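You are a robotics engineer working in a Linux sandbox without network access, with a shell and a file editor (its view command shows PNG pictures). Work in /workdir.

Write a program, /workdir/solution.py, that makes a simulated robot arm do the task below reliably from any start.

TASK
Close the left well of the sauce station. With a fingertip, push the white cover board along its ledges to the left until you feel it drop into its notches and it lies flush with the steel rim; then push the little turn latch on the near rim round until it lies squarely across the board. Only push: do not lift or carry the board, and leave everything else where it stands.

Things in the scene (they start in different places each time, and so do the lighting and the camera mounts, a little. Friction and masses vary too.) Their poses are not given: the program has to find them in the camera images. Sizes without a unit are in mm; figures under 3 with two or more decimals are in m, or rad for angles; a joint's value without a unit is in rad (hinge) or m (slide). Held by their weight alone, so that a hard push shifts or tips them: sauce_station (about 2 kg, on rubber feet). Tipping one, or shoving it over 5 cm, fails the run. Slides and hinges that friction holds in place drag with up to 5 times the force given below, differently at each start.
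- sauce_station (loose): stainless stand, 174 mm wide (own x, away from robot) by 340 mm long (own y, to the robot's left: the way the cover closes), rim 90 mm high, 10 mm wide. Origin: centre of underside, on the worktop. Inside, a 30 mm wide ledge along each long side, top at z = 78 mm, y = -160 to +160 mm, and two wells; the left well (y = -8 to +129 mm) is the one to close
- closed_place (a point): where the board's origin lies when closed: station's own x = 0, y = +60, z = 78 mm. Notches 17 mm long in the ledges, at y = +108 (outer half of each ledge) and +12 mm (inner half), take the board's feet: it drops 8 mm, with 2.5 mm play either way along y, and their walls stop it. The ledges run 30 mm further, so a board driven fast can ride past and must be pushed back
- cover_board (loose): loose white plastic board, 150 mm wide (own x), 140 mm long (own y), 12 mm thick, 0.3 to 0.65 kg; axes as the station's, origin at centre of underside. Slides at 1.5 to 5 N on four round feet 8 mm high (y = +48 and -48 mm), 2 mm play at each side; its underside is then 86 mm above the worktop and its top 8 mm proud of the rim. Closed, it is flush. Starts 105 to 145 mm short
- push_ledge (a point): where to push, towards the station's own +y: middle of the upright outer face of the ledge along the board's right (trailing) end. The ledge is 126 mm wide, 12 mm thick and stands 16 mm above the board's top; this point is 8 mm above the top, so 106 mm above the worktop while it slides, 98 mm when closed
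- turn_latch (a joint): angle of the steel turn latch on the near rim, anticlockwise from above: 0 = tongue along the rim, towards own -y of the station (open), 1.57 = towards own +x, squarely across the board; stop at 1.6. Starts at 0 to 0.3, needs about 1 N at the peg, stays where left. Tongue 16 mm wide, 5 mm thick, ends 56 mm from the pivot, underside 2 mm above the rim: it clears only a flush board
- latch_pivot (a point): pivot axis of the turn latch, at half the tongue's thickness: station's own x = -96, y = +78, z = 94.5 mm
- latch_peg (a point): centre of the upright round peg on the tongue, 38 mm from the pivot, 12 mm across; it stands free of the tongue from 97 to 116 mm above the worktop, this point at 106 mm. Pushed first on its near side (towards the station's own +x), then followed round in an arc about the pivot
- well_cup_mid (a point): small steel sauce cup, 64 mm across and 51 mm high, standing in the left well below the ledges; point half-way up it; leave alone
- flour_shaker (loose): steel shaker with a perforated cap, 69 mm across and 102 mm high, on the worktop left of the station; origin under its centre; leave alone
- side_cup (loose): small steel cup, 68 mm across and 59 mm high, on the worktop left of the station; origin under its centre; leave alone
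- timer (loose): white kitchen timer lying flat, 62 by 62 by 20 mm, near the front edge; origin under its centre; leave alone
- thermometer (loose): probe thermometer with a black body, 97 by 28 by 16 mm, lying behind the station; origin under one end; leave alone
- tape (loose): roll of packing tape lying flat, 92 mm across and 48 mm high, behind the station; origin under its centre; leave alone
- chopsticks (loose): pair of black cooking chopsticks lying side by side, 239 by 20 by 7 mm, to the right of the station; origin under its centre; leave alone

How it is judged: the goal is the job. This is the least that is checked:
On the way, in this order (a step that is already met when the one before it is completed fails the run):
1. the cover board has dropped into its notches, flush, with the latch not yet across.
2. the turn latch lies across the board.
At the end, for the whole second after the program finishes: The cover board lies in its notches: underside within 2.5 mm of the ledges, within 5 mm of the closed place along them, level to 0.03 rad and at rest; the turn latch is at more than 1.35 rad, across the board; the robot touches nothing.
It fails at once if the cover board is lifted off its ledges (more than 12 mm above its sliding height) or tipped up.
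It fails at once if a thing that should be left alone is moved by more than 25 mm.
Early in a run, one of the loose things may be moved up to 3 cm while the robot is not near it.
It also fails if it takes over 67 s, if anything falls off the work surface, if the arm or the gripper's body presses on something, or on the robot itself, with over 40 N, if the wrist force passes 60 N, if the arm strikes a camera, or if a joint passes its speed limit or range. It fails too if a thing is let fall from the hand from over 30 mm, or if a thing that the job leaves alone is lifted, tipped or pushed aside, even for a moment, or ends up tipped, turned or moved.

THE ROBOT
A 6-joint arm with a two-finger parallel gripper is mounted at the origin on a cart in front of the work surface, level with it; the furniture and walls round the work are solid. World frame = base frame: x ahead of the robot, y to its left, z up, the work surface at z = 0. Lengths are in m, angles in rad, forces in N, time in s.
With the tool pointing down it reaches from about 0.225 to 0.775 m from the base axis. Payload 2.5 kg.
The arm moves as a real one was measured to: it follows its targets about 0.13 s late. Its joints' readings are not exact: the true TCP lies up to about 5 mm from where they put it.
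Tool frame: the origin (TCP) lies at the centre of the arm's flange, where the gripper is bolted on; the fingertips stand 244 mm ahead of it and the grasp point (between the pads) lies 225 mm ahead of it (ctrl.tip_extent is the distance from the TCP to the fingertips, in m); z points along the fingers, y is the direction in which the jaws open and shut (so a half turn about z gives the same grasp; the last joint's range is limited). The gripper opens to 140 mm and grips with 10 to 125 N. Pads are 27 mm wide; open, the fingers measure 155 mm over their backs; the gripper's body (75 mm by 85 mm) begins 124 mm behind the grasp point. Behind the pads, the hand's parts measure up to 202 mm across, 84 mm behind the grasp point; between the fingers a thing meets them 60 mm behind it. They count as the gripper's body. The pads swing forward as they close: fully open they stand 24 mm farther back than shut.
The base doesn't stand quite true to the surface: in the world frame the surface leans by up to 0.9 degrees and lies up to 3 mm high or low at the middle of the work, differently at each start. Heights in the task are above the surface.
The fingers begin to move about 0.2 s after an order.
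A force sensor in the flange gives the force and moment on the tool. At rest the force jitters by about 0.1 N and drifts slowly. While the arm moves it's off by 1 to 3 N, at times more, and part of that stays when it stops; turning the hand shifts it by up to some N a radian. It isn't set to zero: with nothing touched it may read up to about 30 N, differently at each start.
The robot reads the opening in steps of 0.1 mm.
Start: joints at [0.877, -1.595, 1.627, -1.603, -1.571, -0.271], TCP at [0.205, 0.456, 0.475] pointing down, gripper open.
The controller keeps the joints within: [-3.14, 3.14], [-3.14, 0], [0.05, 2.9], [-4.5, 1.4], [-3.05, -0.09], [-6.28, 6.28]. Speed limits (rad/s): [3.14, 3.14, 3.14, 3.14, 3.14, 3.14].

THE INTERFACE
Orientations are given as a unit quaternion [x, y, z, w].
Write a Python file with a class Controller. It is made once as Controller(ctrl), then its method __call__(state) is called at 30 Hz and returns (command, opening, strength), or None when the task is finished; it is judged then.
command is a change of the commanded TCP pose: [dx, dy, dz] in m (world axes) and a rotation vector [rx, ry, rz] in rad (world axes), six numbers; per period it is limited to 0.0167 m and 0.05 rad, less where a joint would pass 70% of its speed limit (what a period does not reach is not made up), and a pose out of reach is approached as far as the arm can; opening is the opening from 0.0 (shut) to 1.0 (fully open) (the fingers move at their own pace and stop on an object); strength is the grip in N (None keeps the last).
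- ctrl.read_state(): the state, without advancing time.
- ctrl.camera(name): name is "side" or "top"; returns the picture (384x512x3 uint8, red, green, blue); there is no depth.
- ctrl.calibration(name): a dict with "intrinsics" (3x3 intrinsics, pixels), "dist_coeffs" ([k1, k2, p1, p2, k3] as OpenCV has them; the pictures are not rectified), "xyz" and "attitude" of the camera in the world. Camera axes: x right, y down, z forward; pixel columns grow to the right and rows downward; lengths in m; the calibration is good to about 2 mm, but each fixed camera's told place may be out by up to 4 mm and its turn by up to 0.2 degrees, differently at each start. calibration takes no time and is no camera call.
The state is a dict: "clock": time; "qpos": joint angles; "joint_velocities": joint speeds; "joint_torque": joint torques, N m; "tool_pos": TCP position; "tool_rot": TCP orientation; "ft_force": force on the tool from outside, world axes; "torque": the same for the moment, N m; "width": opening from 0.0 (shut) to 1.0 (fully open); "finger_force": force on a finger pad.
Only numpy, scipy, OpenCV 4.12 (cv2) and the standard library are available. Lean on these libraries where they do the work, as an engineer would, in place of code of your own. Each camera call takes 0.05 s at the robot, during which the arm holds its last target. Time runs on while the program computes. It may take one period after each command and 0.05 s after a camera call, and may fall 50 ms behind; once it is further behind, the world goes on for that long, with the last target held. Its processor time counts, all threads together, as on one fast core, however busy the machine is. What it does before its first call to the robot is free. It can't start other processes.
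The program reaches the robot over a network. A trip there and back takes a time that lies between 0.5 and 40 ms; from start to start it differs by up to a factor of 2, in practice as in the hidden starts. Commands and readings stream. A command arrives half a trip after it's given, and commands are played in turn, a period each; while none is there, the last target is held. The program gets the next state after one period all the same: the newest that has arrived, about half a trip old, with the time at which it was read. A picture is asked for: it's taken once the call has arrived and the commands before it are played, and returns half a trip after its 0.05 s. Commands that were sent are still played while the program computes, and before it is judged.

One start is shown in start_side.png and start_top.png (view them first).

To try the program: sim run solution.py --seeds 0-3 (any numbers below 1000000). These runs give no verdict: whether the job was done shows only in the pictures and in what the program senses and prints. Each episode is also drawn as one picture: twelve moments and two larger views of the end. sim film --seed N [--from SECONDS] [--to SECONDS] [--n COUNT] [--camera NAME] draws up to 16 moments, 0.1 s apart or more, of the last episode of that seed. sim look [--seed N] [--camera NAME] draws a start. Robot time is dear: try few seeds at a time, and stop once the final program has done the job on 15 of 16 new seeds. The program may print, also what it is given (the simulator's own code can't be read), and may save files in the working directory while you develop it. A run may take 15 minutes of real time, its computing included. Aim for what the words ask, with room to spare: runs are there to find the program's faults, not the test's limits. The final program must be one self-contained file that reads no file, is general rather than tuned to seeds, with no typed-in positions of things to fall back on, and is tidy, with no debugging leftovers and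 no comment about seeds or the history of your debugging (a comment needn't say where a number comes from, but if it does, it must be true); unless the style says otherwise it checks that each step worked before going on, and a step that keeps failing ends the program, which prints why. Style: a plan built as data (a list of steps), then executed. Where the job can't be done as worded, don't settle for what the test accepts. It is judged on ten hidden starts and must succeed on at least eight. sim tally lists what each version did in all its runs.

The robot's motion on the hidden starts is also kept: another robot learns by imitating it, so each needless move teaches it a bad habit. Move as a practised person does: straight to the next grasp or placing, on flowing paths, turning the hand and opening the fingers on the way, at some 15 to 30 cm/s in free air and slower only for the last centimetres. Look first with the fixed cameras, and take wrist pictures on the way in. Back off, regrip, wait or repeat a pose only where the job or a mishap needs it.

View /workdir/start_side.png

View /workdir/start_top.png

```bash
cd /workdir; ls -la; sim --help; sim run --help; sim look --help; sim film --help; python3 -c "import cv2,scipy,numpy;print(cv2.__version__,scipy.__version__,numpy.__version__)"; nproc
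```

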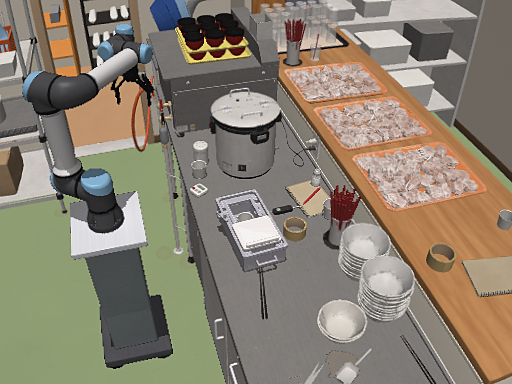

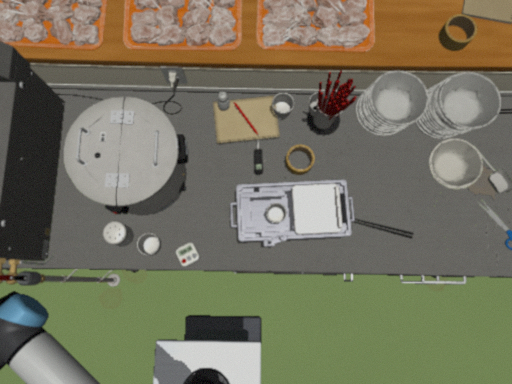

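```text
total 644
drwxr-xr-x  3 agent agent   4096 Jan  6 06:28 .
drwxr-xr-x 23 root  root    4096 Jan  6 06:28 ..
drwxr-xr-x  2 agent agent   4096 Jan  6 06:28 pics
-rw-r--r--  1 agent agent 319817 Jan  1  1970 start_side.png
-rw-r--r--  1 agent agent 321810 Jan  1  1970 start_top.png
usage: sim [-h] {run,look,film,tally} ...

positional arguments:
  {run,look,film,tally}

options:
  -h, --help            show this help message and exit
usage: sim run [-h] [--seeds SEEDS] [--film] program

positional arguments:
  program

options:
  -h, --help     show this help message and exit
  --seeds SEEDS
  --film
usage: sim look [-h] [--seed SEED] [--camera CAMERA]

options:
  -h, --help       show this help message and exit
  --seed SEED
  --camera CAMERA
usage: sim film [-h] [--seed SEED] [--from START] [--to STOP] [--n N]
                [--camera CAMERA]

options:
  -h, --help       show this help message and exit
  --seed SEED
  --from START
  --to STOP
  --n N
  --camera CAMERA
4.12.0 1.16.1 2.3.5
4
```

```bash
cd /workdir; mkdir -p dev; cat > dev/cap.py <<'E'
import numpy as np, cv2, pickle, time, os
class Controller:
    def __init__(s, ctrl):
        s.c=ctrl
        d={n:(ctrl.camera(n),ctrl.calibration(n)) for n in("top","side")}
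        d['state']=ctrl.read_state(); d['tip']=ctrl.tip_extent
        k=0
        while os.path.exists(f'/workdir/dev/cap{k}.pkl'):k+=1
        pickle.dump(d,open(f'/workdir/dev/cap{k}.pkl','wb'))
        print(k,d['state'],d['top'][1],d['side'][1],[a for a in dir(ctrl) if a[0]!='_'])
    def __call__(s,st): return None
E
sim run dev/cap.py --seeds 0-1; ls dev pics; sim look --seed 2 --camera top; sim tally
python3 -c "
import cv2
a=cv2.imread('start_top.png');b=cv2.imread('start_side.png');print(a.shape)
cv2.imwrite('dev/z.png',np:=cv2.vconcat([cv2.resize(a[165:265,215:375],None,fx=7,fy=7,interpolation=cv2.INTER_CUBIC),cv2.resize(b[180:280,175:335],None,fx=7,fy=7,interpolation=cv2.INTER_CUBIC)]))"
```

View /workdir/dev/z.png

```text
seed 0: ran (1.47 s)
  peaks (forces smoothed over 0.04 s; joint_speed as a share of its limit): {'wrist_N': 0.03, 'joint_speed': 0.0}
  printed:
    0 {'clock': 0.1583, 'qpos': array([ 0.87672 , -1.5945  ,  1.6272  , -1.603512, -1.5708  , -0.271284]), 'joint_velocities': array([ 0.00038011,  0.00063755,  0.00075731, -0.00012777, -0.0006691 ,
            0.00042503]), 'joint_torque': array([-2.77012257e-02, -2.27373218e+01, -2.37099727e+01, -2.63419755e+00,
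           -4.08603412e-03, -8.38174387e-04]), 'tool_pos': array([0.20514575, 0.45598707, 0.47510006]), 'tool_rot': array([ 8.39734632e-01,  5.42997006e-01,  8.02779026e-06, -5.83122633e-07]), 'ft_force': array([  4.87709386,   9.65107891, -16.13247299]), 'torque': array([ 0.22366036, -0.28005162, -0.10123522]), 'finger_force': 0.0, 'width': 0.9996714285714284} {'intrinsics': array([[435.86628138,   0.        , 252.06239051],
           [  0.        , 435.86628138, 193.83176238],
           [  0.        ,   0.        ,   1.        ]]), 'dist_coeffs': array([0.0491257, 0.       , 0.       , 0.       , 0.       ]), 'xyz': array([ 0.33330984, -0.11703378,  1.37918944]), 'attitude': array([-0.70205627,  0.70478633, -0.06964872,  0.07444647])} {'intrinsics': array([[502.34393574,   0.        , 247.74141711],
           [  0.        , 502.34393574, 193.50004592],
           [  0.        ,   0.        ,   1.        ]]), 'dist_coeffs': array([-0.18632626,  0.        ,  0.        ,  0.        ,  0.        ]), 'xyz': array([ 0.14606757, -1.58201869,  1.38398716]), 'attitude': array([ 0.89656321, -0.14394546,  0.05542407, -0.41518946])} ['MotionError', 'calibration', 'camera', 'read_state', 'tip_extent']
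seed 1: ran (1.47 s)
  peaks (forces smoothed over 0.04 s; joint_speed as a share of its limit): {'wrist_N': 0.02, 'joint_speed': 0.0}
  printed:
    1 {'clock': 0.15, 'qpos': array([ 0.876696, -1.5945  ,  1.6272  , -1.6035  , -1.570788, -0.271308]), 'joint_velocities': array([ 2.72092779e-04, -2.54597506e-05,  3.14867747e-04, -4.94031202e-04,
           -8.03288662e-04, -4.90301212e-04]), 'joint_torque': array([-3.49343460e-01, -2.20882941e+01, -2.37370220e+01, -2.66416651e+00,
           -1.93001775e-02, -5.24717990e-03]), 'tool_pos': array([0.20515501, 0.45598199, 0.47509886]), 'tool_rot': array([ 8.39734632e-01,  5.42997006e-01,  5.12026057e-07, -4.52159447e-06]), 'ft_force': array([ 1.48952182, -9.14846752, -4.10608724]), 'torque': array([-0.10334658,  0.03762358, -0.12292197]), 'finger_force': 0.0, 'width': 0.9996714285714284} {'intrinsics': array([[435.86628138,   0.        , 252.06239051],
           [  0.        , 435.86628138, 193.83176238],
           [  0.        ,   0.        ,   1.        ]]), 'dist_coeffs': array([0.0491257, 0.       , 0.       , 0.       , 0.       ]), 'xyz': array([ 0.35227856, -0.11583586,  1.37637124]), 'attitude': array([-0.69806427,  0.71112928, -0.06169423,  0.05652642])} {'intrinsics': array([[502.34393574,   0.        , 247.74141711],
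           [  0.        , 502.34393574, 193.50004592],
           [  0.        ,   0.        ,   1.        ]]), 'dist_coeffs': array([-0.18632626,  0.        ,  0.        ,  0.        ,  0.        ]), 'xyz': array([ 0.18087259, -1.56404725,  1.42252653]), 'attitude': array([ 0.904445  , -0.13815897,  0.05030712, -0.40045042])} ['MotionError', 'calibration', 'camera', 'read_state', 'tip_extent']
2 run
dev:
cap.py
cap0.pkl
cap1.pkl

pics:
picture: /workdir/pics/look_1.png
version 1, dev/cap.py: 2 runs, on seeds 0-1; peak wrist force 0 N, highest fall 0 mm, largest shift of a thing to be left alone 0 mm
The program as it stands hasn't run.
(384, 512, 3)
```

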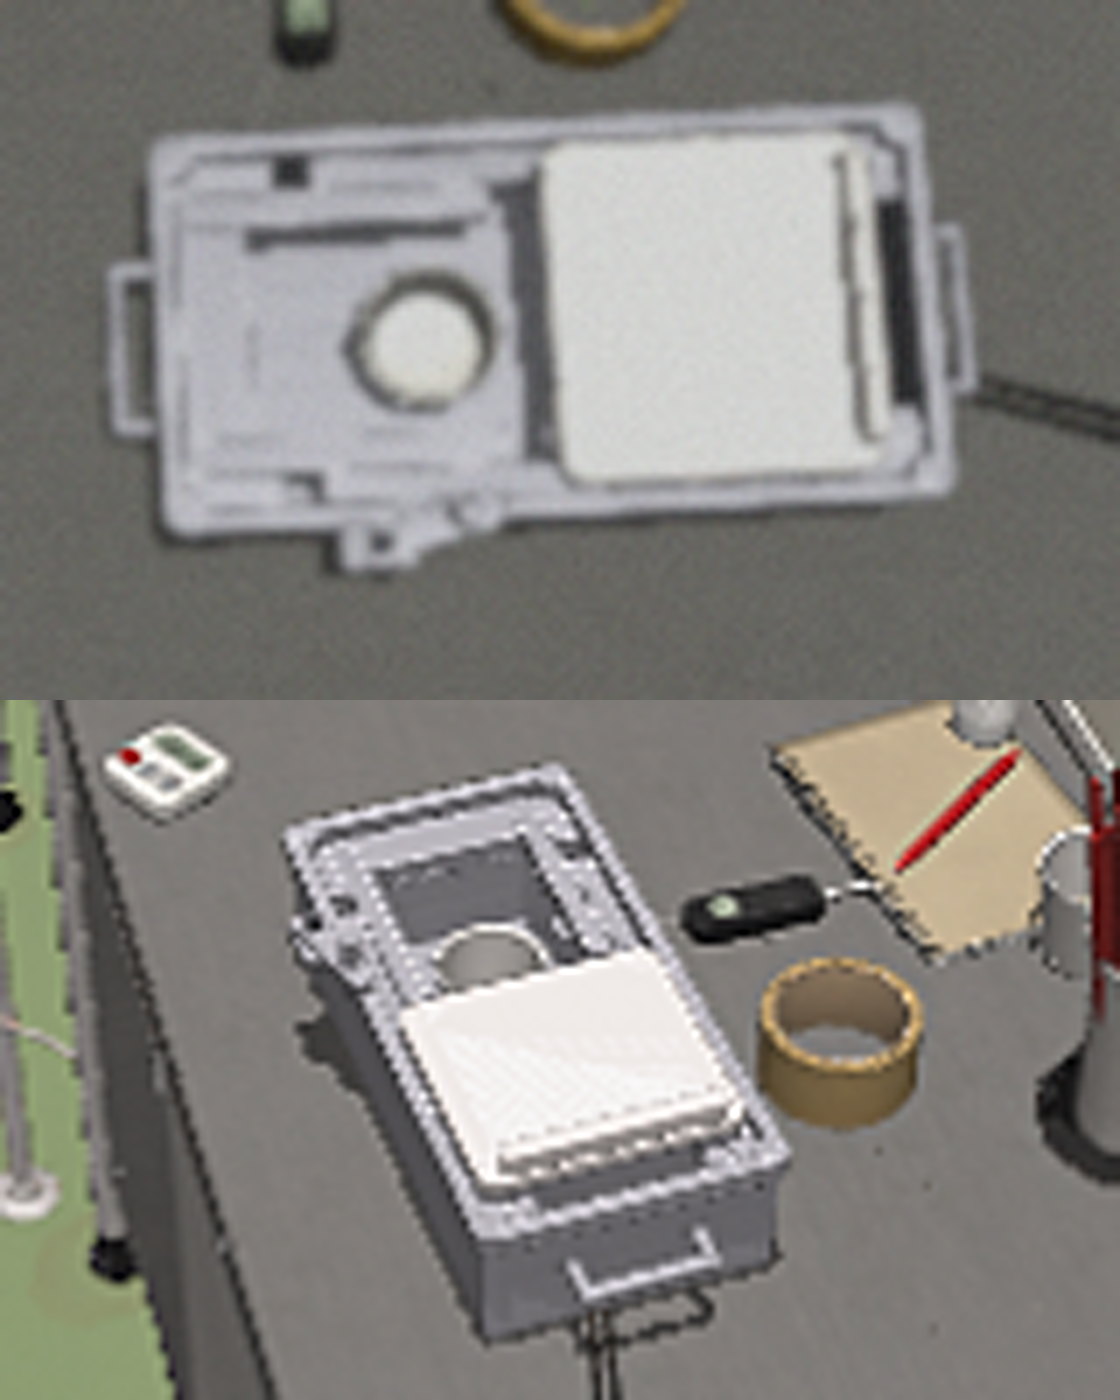

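```bash
cd /workdir; sim run dev/cap.py --seeds 2-9 | grep -c ran; python3 -c "
import cv2,pickle,numpy as np
D=[pickle.load(open(f'dev/cap{k}.pkl','rb')) for k in range(10)]
for n in ('top','side'):
  ims=[d[n][0][:,:,::-1] for d in D[:9]]
  cv2.imwrite(f'dev/all_{n}.png',np.vstack([np.hstack(ims[i:i+3]) for i in (0,3,6)]))
for d in D: print(d['top'][1]['xyz'],d['side'][1]['xyz'],d['tip'])
"; python3 -c "import cv2;print(cv2.imread('/workdir/pics/look_1.png').shape)"
```

View /workdir/dev/all_top.png

View /workdir/dev/all_side.png

```text
8
[ 0.33330984 -0.11703378  1.37918944] [ 0.14606757 -1.58201869  1.38398716] 0.2439
[ 0.35227856 -0.11583586  1.37637124] [ 0.18087259 -1.56404725  1.42252653] 0.2439
[ 0.31602651 -0.13809729  1.39869549] [ 0.16405462 -1.58609634  1.39414461] 0.2439
[ 0.3144712  -0.13009667  1.38909215] [ 0.12452294 -1.58089377  1.39193556] 0.2439
[ 0.31116466 -0.13596516  1.39951269] [ 0.17567325 -1.59314489  1.38145987] 0.2439
[ 0.3490812  -0.11483437  1.37606091] [ 0.16488126 -1.55949191  1.42737319] 0.2439
[ 0.33443256 -0.14080303  1.40499274] [ 0.16453394 -1.58104974  1.41920617] 0.2439
[ 0.32739784 -0.12366464  1.36934345] [ 0.13831942 -1.60731091  1.36666386] 0.2439
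[ 0.31694848 -0.1087783   1.39141947] [ 0.1821282  -1.55944607  1.41260145] 0.2439
[ 0.32119917 -0.11634202  1.39833335] [ 0.17903726 -1.58325645  1.41220936] 0.2439
(384, 512, 3)
```

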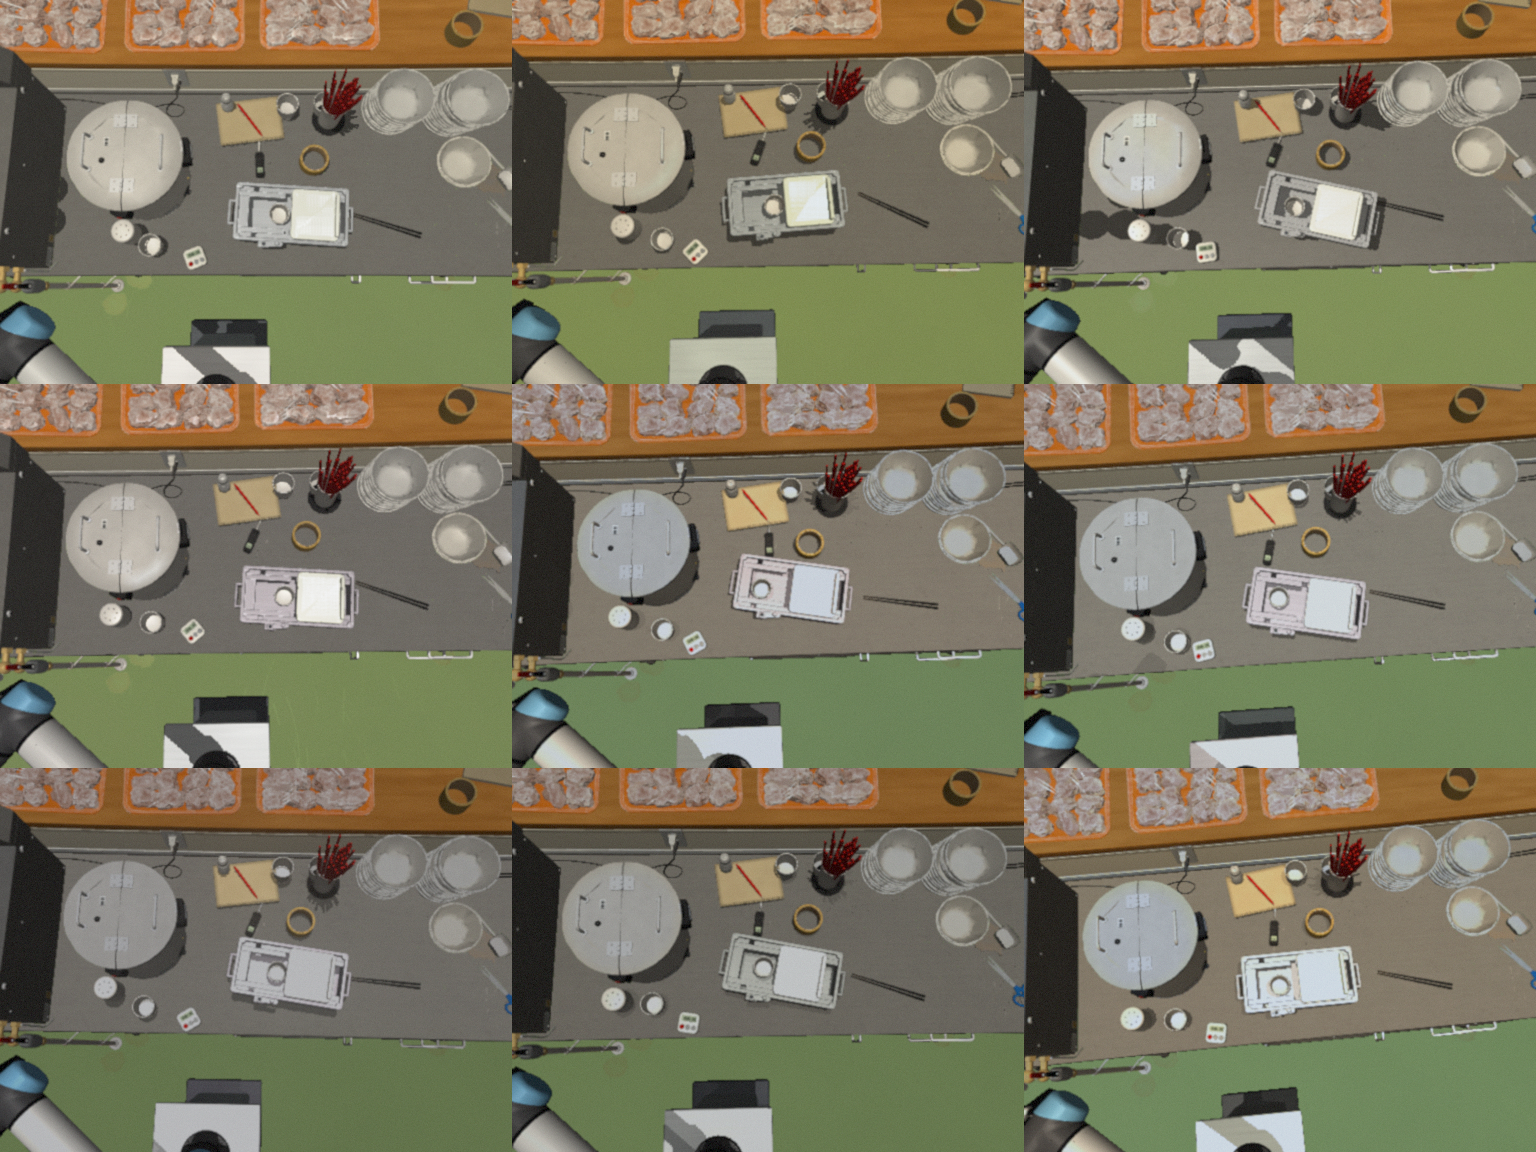

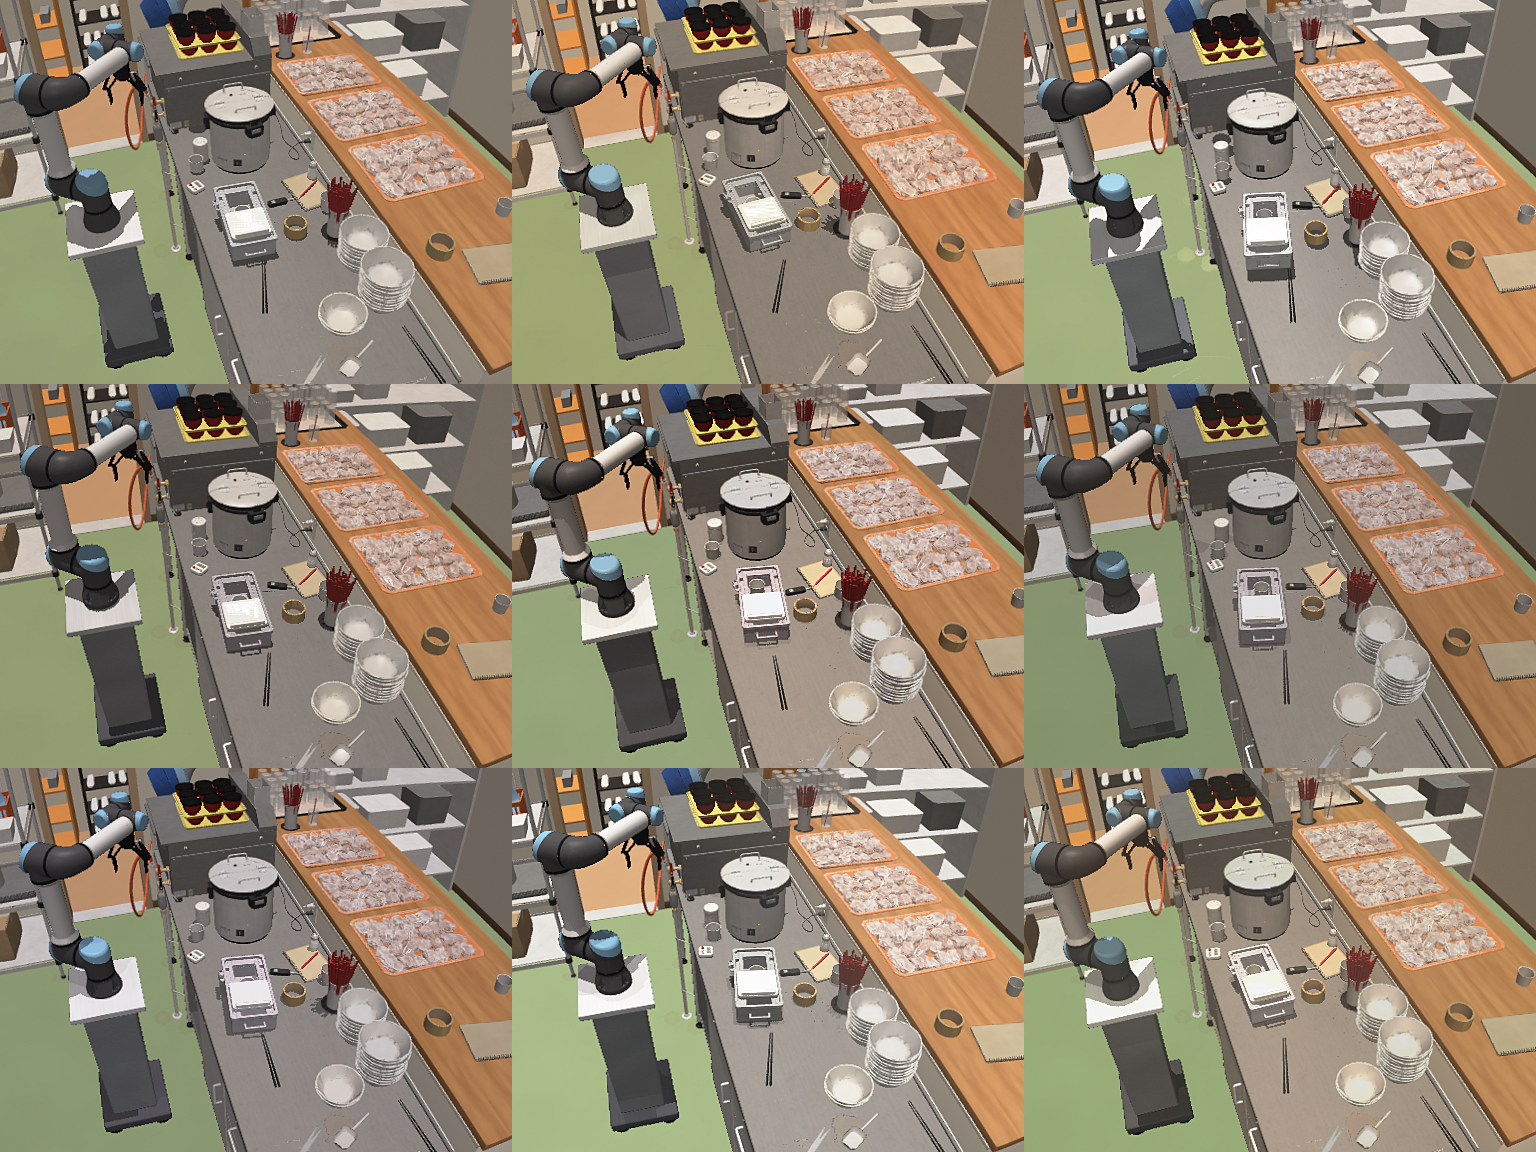

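```bash
cd /workdir; cat > dev/rect.py <<'E'
import cv2,pickle,numpy as np
from scipy.spatial.transform import Rotation as R
def proj(cal,P):
    Rm=R.from_quat(cal['attitude']).as_matrix()
    p=(P-cal['xyz'])@Rm
    u=p[...,:2]/p[...,2:]; r2=(u**2).sum(-1,keepdims=True)
    u=u*(1+cal['dist_coeffs'][0]*r2)
    K=cal['intrinsics']; return (u*K[0,0]+K[:2,2]).astype('f4')
if __name__=='__main__':
  D=[pickle.load(open(f'dev/cap{k}.pkl','rb')) for k in range(10)]
  X,Y=np.meshgrid(np.arange(.7,.36,-.0007),np.arange(.04,-.44,-.0007),indexing='ij')
  P=np.stack([X,Y,X*0+.09],-1)
  for n in('top','side'):
    ims=[cv2.remap(d[n][0][:,:,::-1].copy(),proj(d[n][1],P),None,cv2.INTER_CUBIC) for d in D[:9]]
    cv2.imwrite(f'dev/r_{n}.png',np.vstack([np.hstack(ims[i:i+3]) for i in (0,3,6)]))
E
python3 dev/rect.py
```

View /workdir/dev/r_top.png

View /workdir/dev/r_side.png

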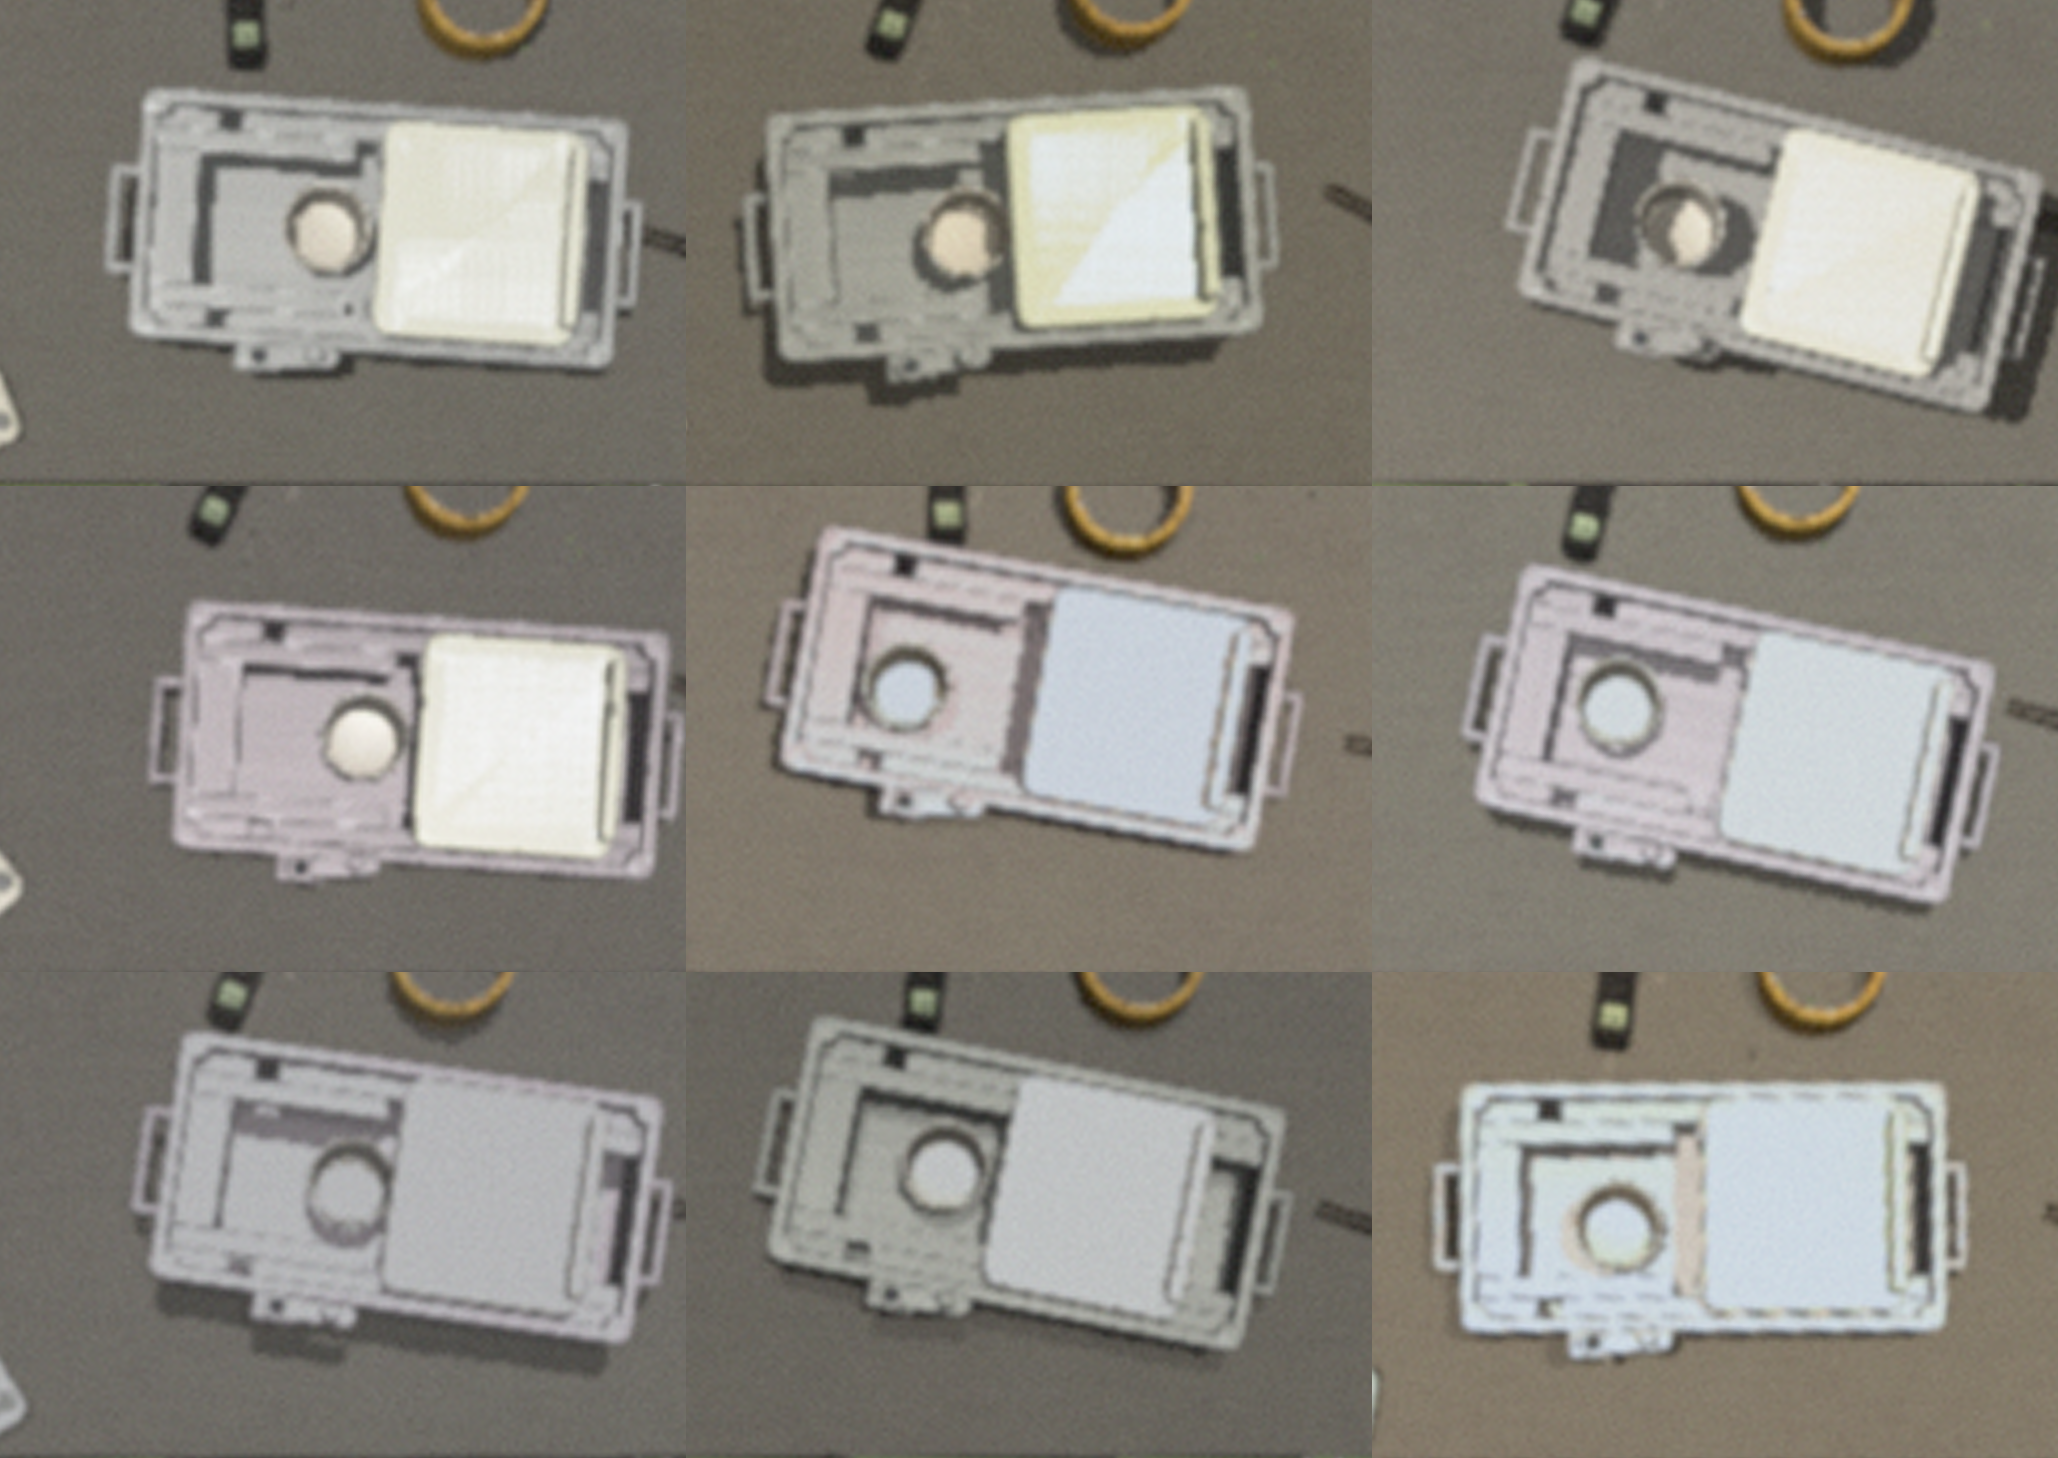

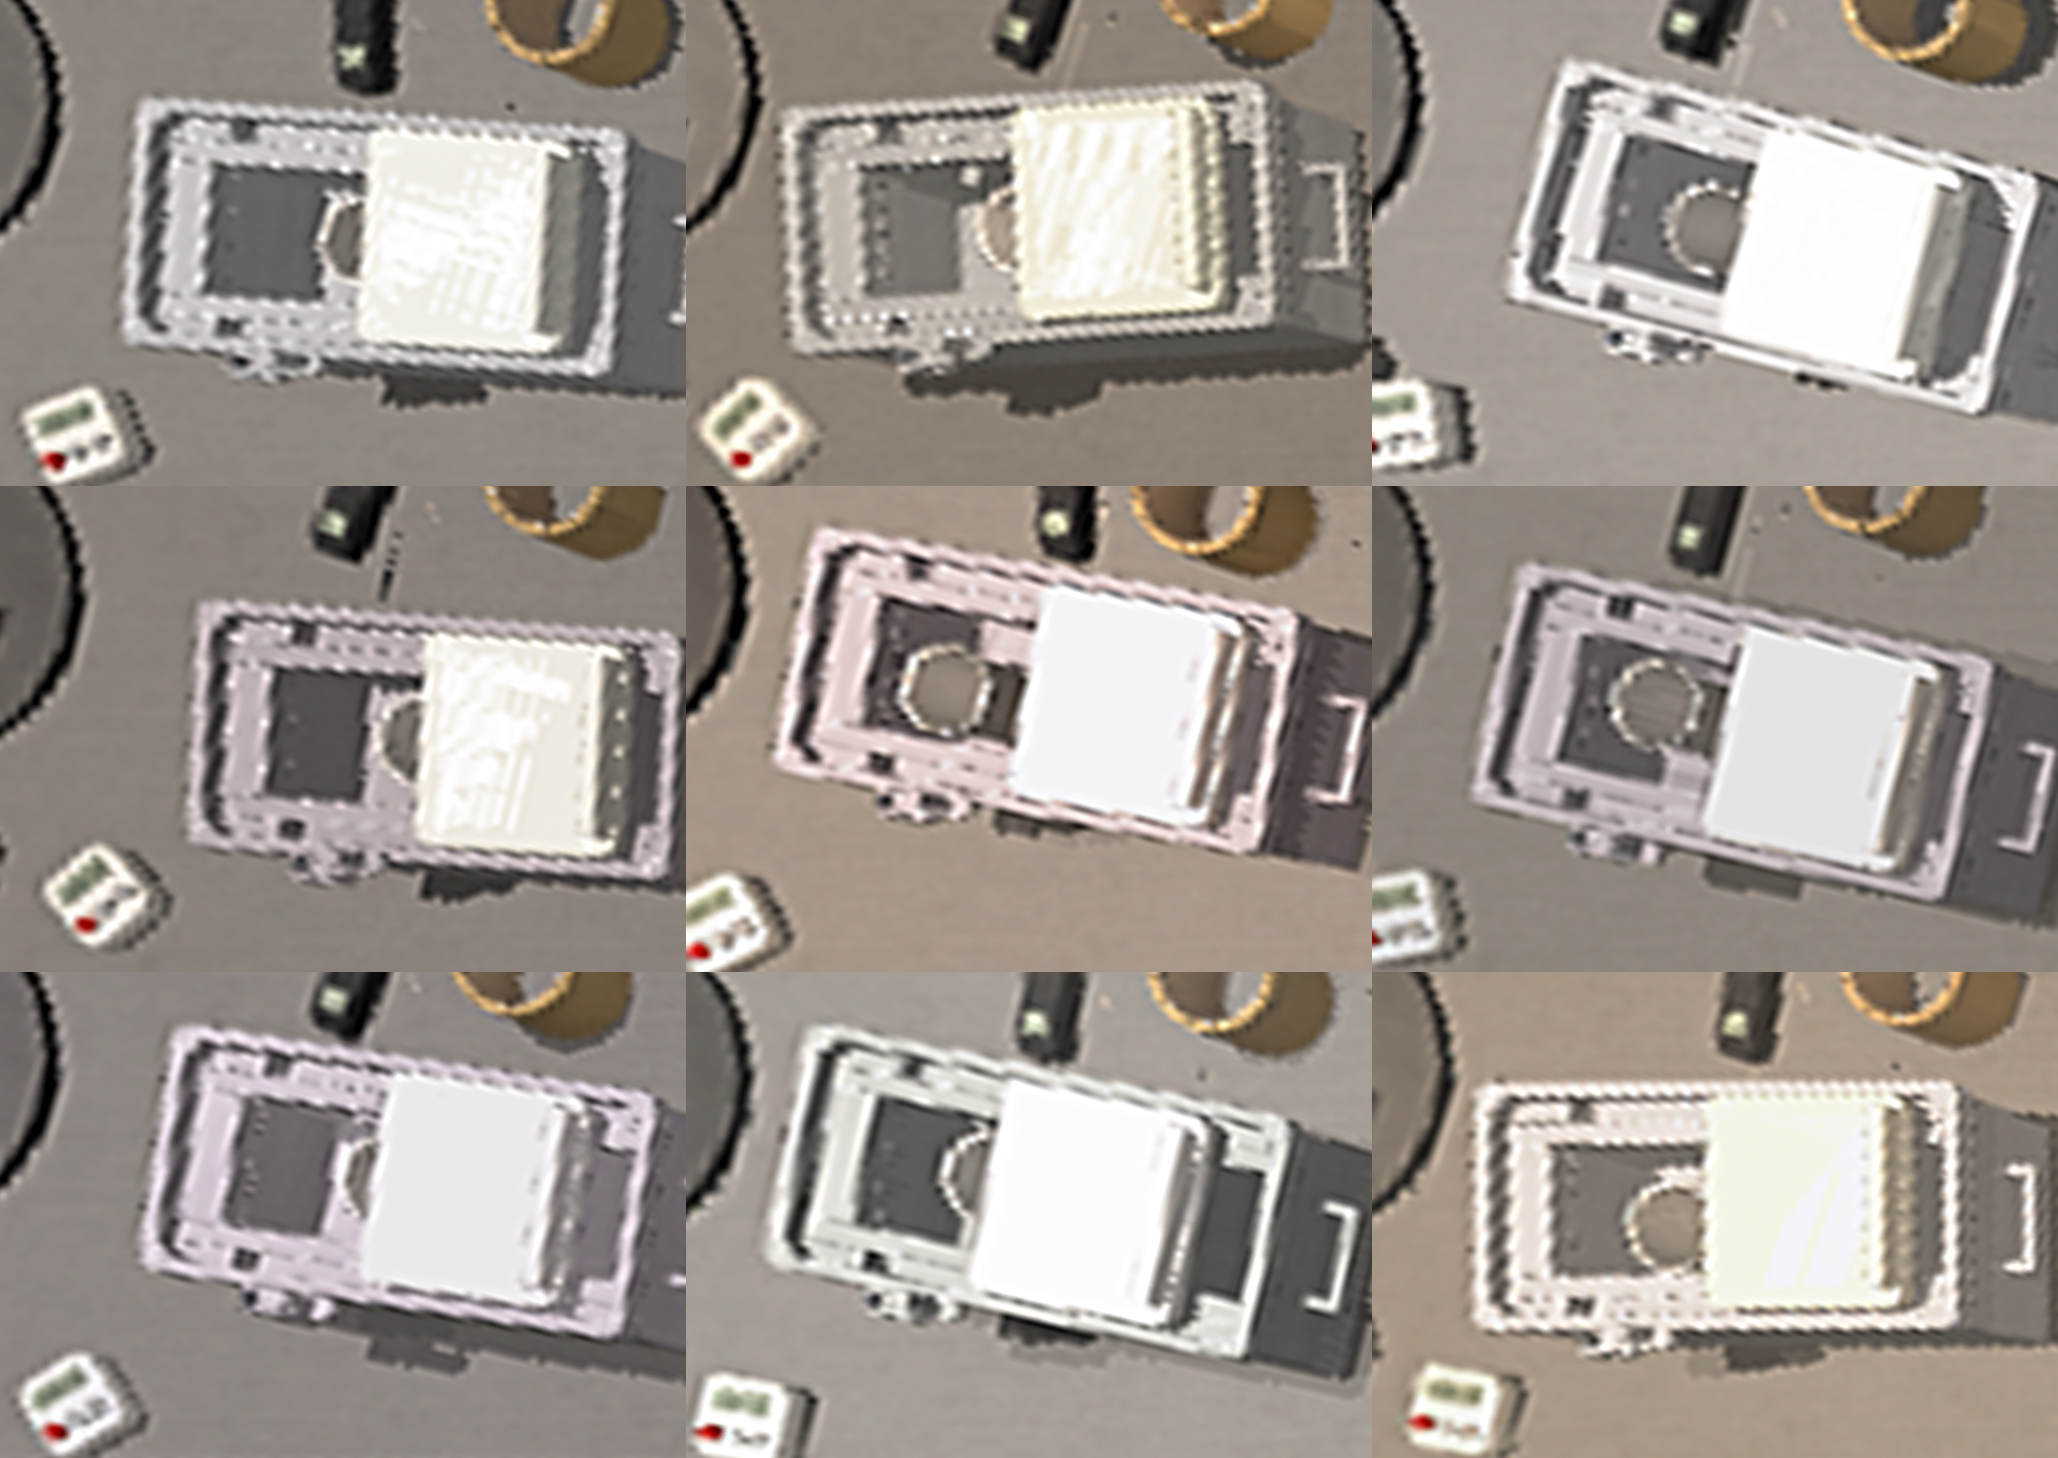

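```bash
cd /workdir; cat > dev/vis.py <<'E'
import cv2, numpy as np
from scipy.optimize import least_squares
from scipy.spatial.transform import Rotation
HALF_X,HALF_Y,RIM_Z=.087,.170,.090
class Frame:
    def __init__(s,x,y,yaw):
        s.origin=np.array([x,y,0.]); s.yaw=yaw; s.axes=Rotation.from_euler('z',yaw).as_matrix()
    def world(s,p): return np.asarray(p)@s.axes.T+s.origin
    def local(s,p): return (np.asarray(p)-s.origin)@s.axes
class View:
    def __init__(s,img,cal):
        s.rgb=img; s.cal=cal
        s.shade=np.log(img.astype('f4').mean(2)+10)
        s.axes=Rotation.from_quat(cal['attitude']).as_matrix()
    def sample(s,P,img=None):
        p=(P-s.cal['xyz'])@s.axes
        u=p[...,:2]/p[...,2:]; r2=(u**2).sum(-1,keepdims=True)
        u=u*(1+s.cal['dist_coeffs'][0]*r2); K=s.cal['intrinsics']
        return cv2.remap(s.shade if img is None else img,(u*K[0,0]+K[:2,2]).astype('f4'),None,cv2.INTER_LINEAR,borderMode=cv2.BORDER_REPLICATE)
def grid(xs,ys,z):
    X,Y=np.meshgrid(xs,ys,indexing='ij'); return np.stack([X,Y,np.full_like(X,z)],-1)
def search(v):
    c=.004; xs=np.arange(-.3,.3,c); ys=np.arange(-.5,.5,c); best=(-9,None)
    nx,ny=round(HALF_X/c),round(HALF_Y/c)
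    for yaw in np.radians(np.arange(-36,37,3)):
        f=Frame(.5,0,yaw); a=v.sample(f.world(grid(xs,ys,RIM_Z)))
        gx=cv2.blur(np.clip(cv2.Sobel(a,-1,0,1)/4,-.25,.25),(2*ny,1)); gy=cv2.blur(np.clip(cv2.Sobel(a,-1,1,0)/4,-.25,.25),(1,2*nx))
        sides=np.stack([gx[:-2*nx,ny:-ny],-gx[2*nx:,ny:-ny],gy[nx:-nx,:-2*ny],-gy[nx:-nx,2*ny:]])
        sc=sides.mean(0)+sides.min(0)
        i,j=np.unravel_index(sc.argmax(),sc.shape)
        if sc[i,j]>best[0]: best=(sc[i,j],Frame(*f.world([xs[i+nx],ys[j+ny],0])[:2],yaw))
    return best
def rim():
    P=[];N=[]
    for s in(-1,1):
        for y in np.arange(-.15,.151,.01):
            if s>0 or not .005<y<.105: P.append([s*HALF_X,y,RIM_Z]);N.append([s,0,0])
        for x in np.arange(-.072,.073,.006): P.append([x,s*HALF_Y,RIM_Z]);N.append([0,s,0])
    return np.array(P),np.array(N,float)
RP,RN=rim()
def refine(v,f):
    for reach in(.009,.005):
        d=np.arange(-reach-.002,reach+.0021,.0005)
        a=v.sample(f.world(RP[:,None]+RN[:,None]*d[:,None]))
        g=cv2.GaussianBlur(a[:,:-8]-a[:,8:],(5,1),0); k=g.argmax(1)
        ok=(g.max(1)>.06)&(k>0)&(k<g.shape[1]-1)
        E=f.world(RP+RN*d[4:-4][k][:,None])[ok]
        def res(p): return ((Frame(*p[:3]).local(E)-RP[ok])*RN[ok]).sum(1)-p[3]
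        r=least_squares(res,[*f.origin[:2],f.yaw,0],loss='cauchy',f_scale=.001,x_scale=[1,1,8,1])
        f=Frame(*r.x[:3])
    return f,(abs(r.fun)<.002).sum()/len(RP),r.x[3]
if __name__=='__main__':
    import pickle,time
    import matplotlib; matplotlib.use('Agg'); import matplotlib.pyplot as plt
E
python3 -c "import matplotlib" ; sed -i '/^if __name__/,$d' dev/vis.py
cat > dev/t1.py <<'E'
import sys; sys.path.insert(0,'dev')
from vis import *; import pickle,time
rows=[]
for k in range(10):
    d=pickle.load(open(f'dev/cap{k}.pkl','rb')); T=View(*d['top']); S=View(*d['side'])
    t=time.time(); sc,f=search(T); t1=time.time(); ft,q,b=refine(T,f); t2=time.time(); fs,q2,b2=refine(S,refine(S,ft)[0])
    print(k,'%.2f'%sc,(ft.origin[:2]*1e3).round(1),'%.1f'%np.degrees(ft.yaw),'q %.2f %.2f b %.1f %.1f'%(q,q2,b*1e3,b2*1e3),((fs.origin-ft.origin)[:2]*1e3).round(1),'%.2f'%np.degrees(fs.yaw-ft.yaw),'t %.3f %.3f'%(t1-t,t2-t1))
    r=[]
    for v,f in((T,ft),(S,fs)):
        r.append(v.sample(f.world(grid(np.arange(.1,-.12,-.0005),np.arange(.2,-.2,-.0005),.098)),v.rgb)[:,:,::-1])
    rows.append(np.hstack(r))
cv2.imwrite('dev/a.png',np.vstack([rows[i] for i in (1,4,6,9)]))
E
python3 dev/t1.py
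```

View /workdir/dev/a.png

```text
0 0.38 [ 540.5 -224.4] -4.0 q 1.00 0.80 b 0.4 0.3 [-6.5  2.7] 0.07 t 0.138 0.015
1 0.44 [ 543.5 -189. ] 3.6 q 1.00 0.95 b 0.2 -1.1 [  5.1 -10.5] -0.31 t 0.149 0.012
2 0.43 [ 535.9 -245.9] -14.3 q 1.00 0.61 b 0.2 0.1 [-2.3  5. ] 0.15 t 0.137 0.012
3 0.44 [ 522.7 -253.7] -3.9 q 1.00 0.93 b -0.4 -0.9 [-0.3 -9.9] -0.18 t 0.158 0.013
4 0.41 [ 558.2 -205.7] -10.4 q 1.00 0.59 b -0.5 0.6 [-1.2  0.4] 0.43 t 0.146 0.012
5 0.45 [ 526.6 -213.4] -12.3 q 0.99 0.90 b 0.0 -0.7 [1.6 0.9] 0.38 t 0.156 0.011
6 0.37 [ 549.5 -244.1] -8.2 q 0.99 0.85 b 0.6 -0.3 [4.4 5.6] -0.33 t 0.165 0.013
7 0.44 [ 552.1 -198.1] -11.4 q 0.97 0.70 b 0.2 0.2 [-5.5 -1.3] -0.09 t 0.154 0.010
8 0.45 [ 535.6 -191.5] 0.2 q 1.00 0.95 b 0.3 -0.9 [ 1.3 -9. ] -0.18 t 0.136 0.011
9 0.45 [ 569. -245.] -0.0 q 0.96 0.59 b 0.3 -0.6 [3.5 3.1] -0.03 t 0.153 0.013
Traceback (most recent call last):
  File "<string>", line 1, in <module>
    import matplotlib
ModuleNotFoundError: No module named 'matplotlib'
```

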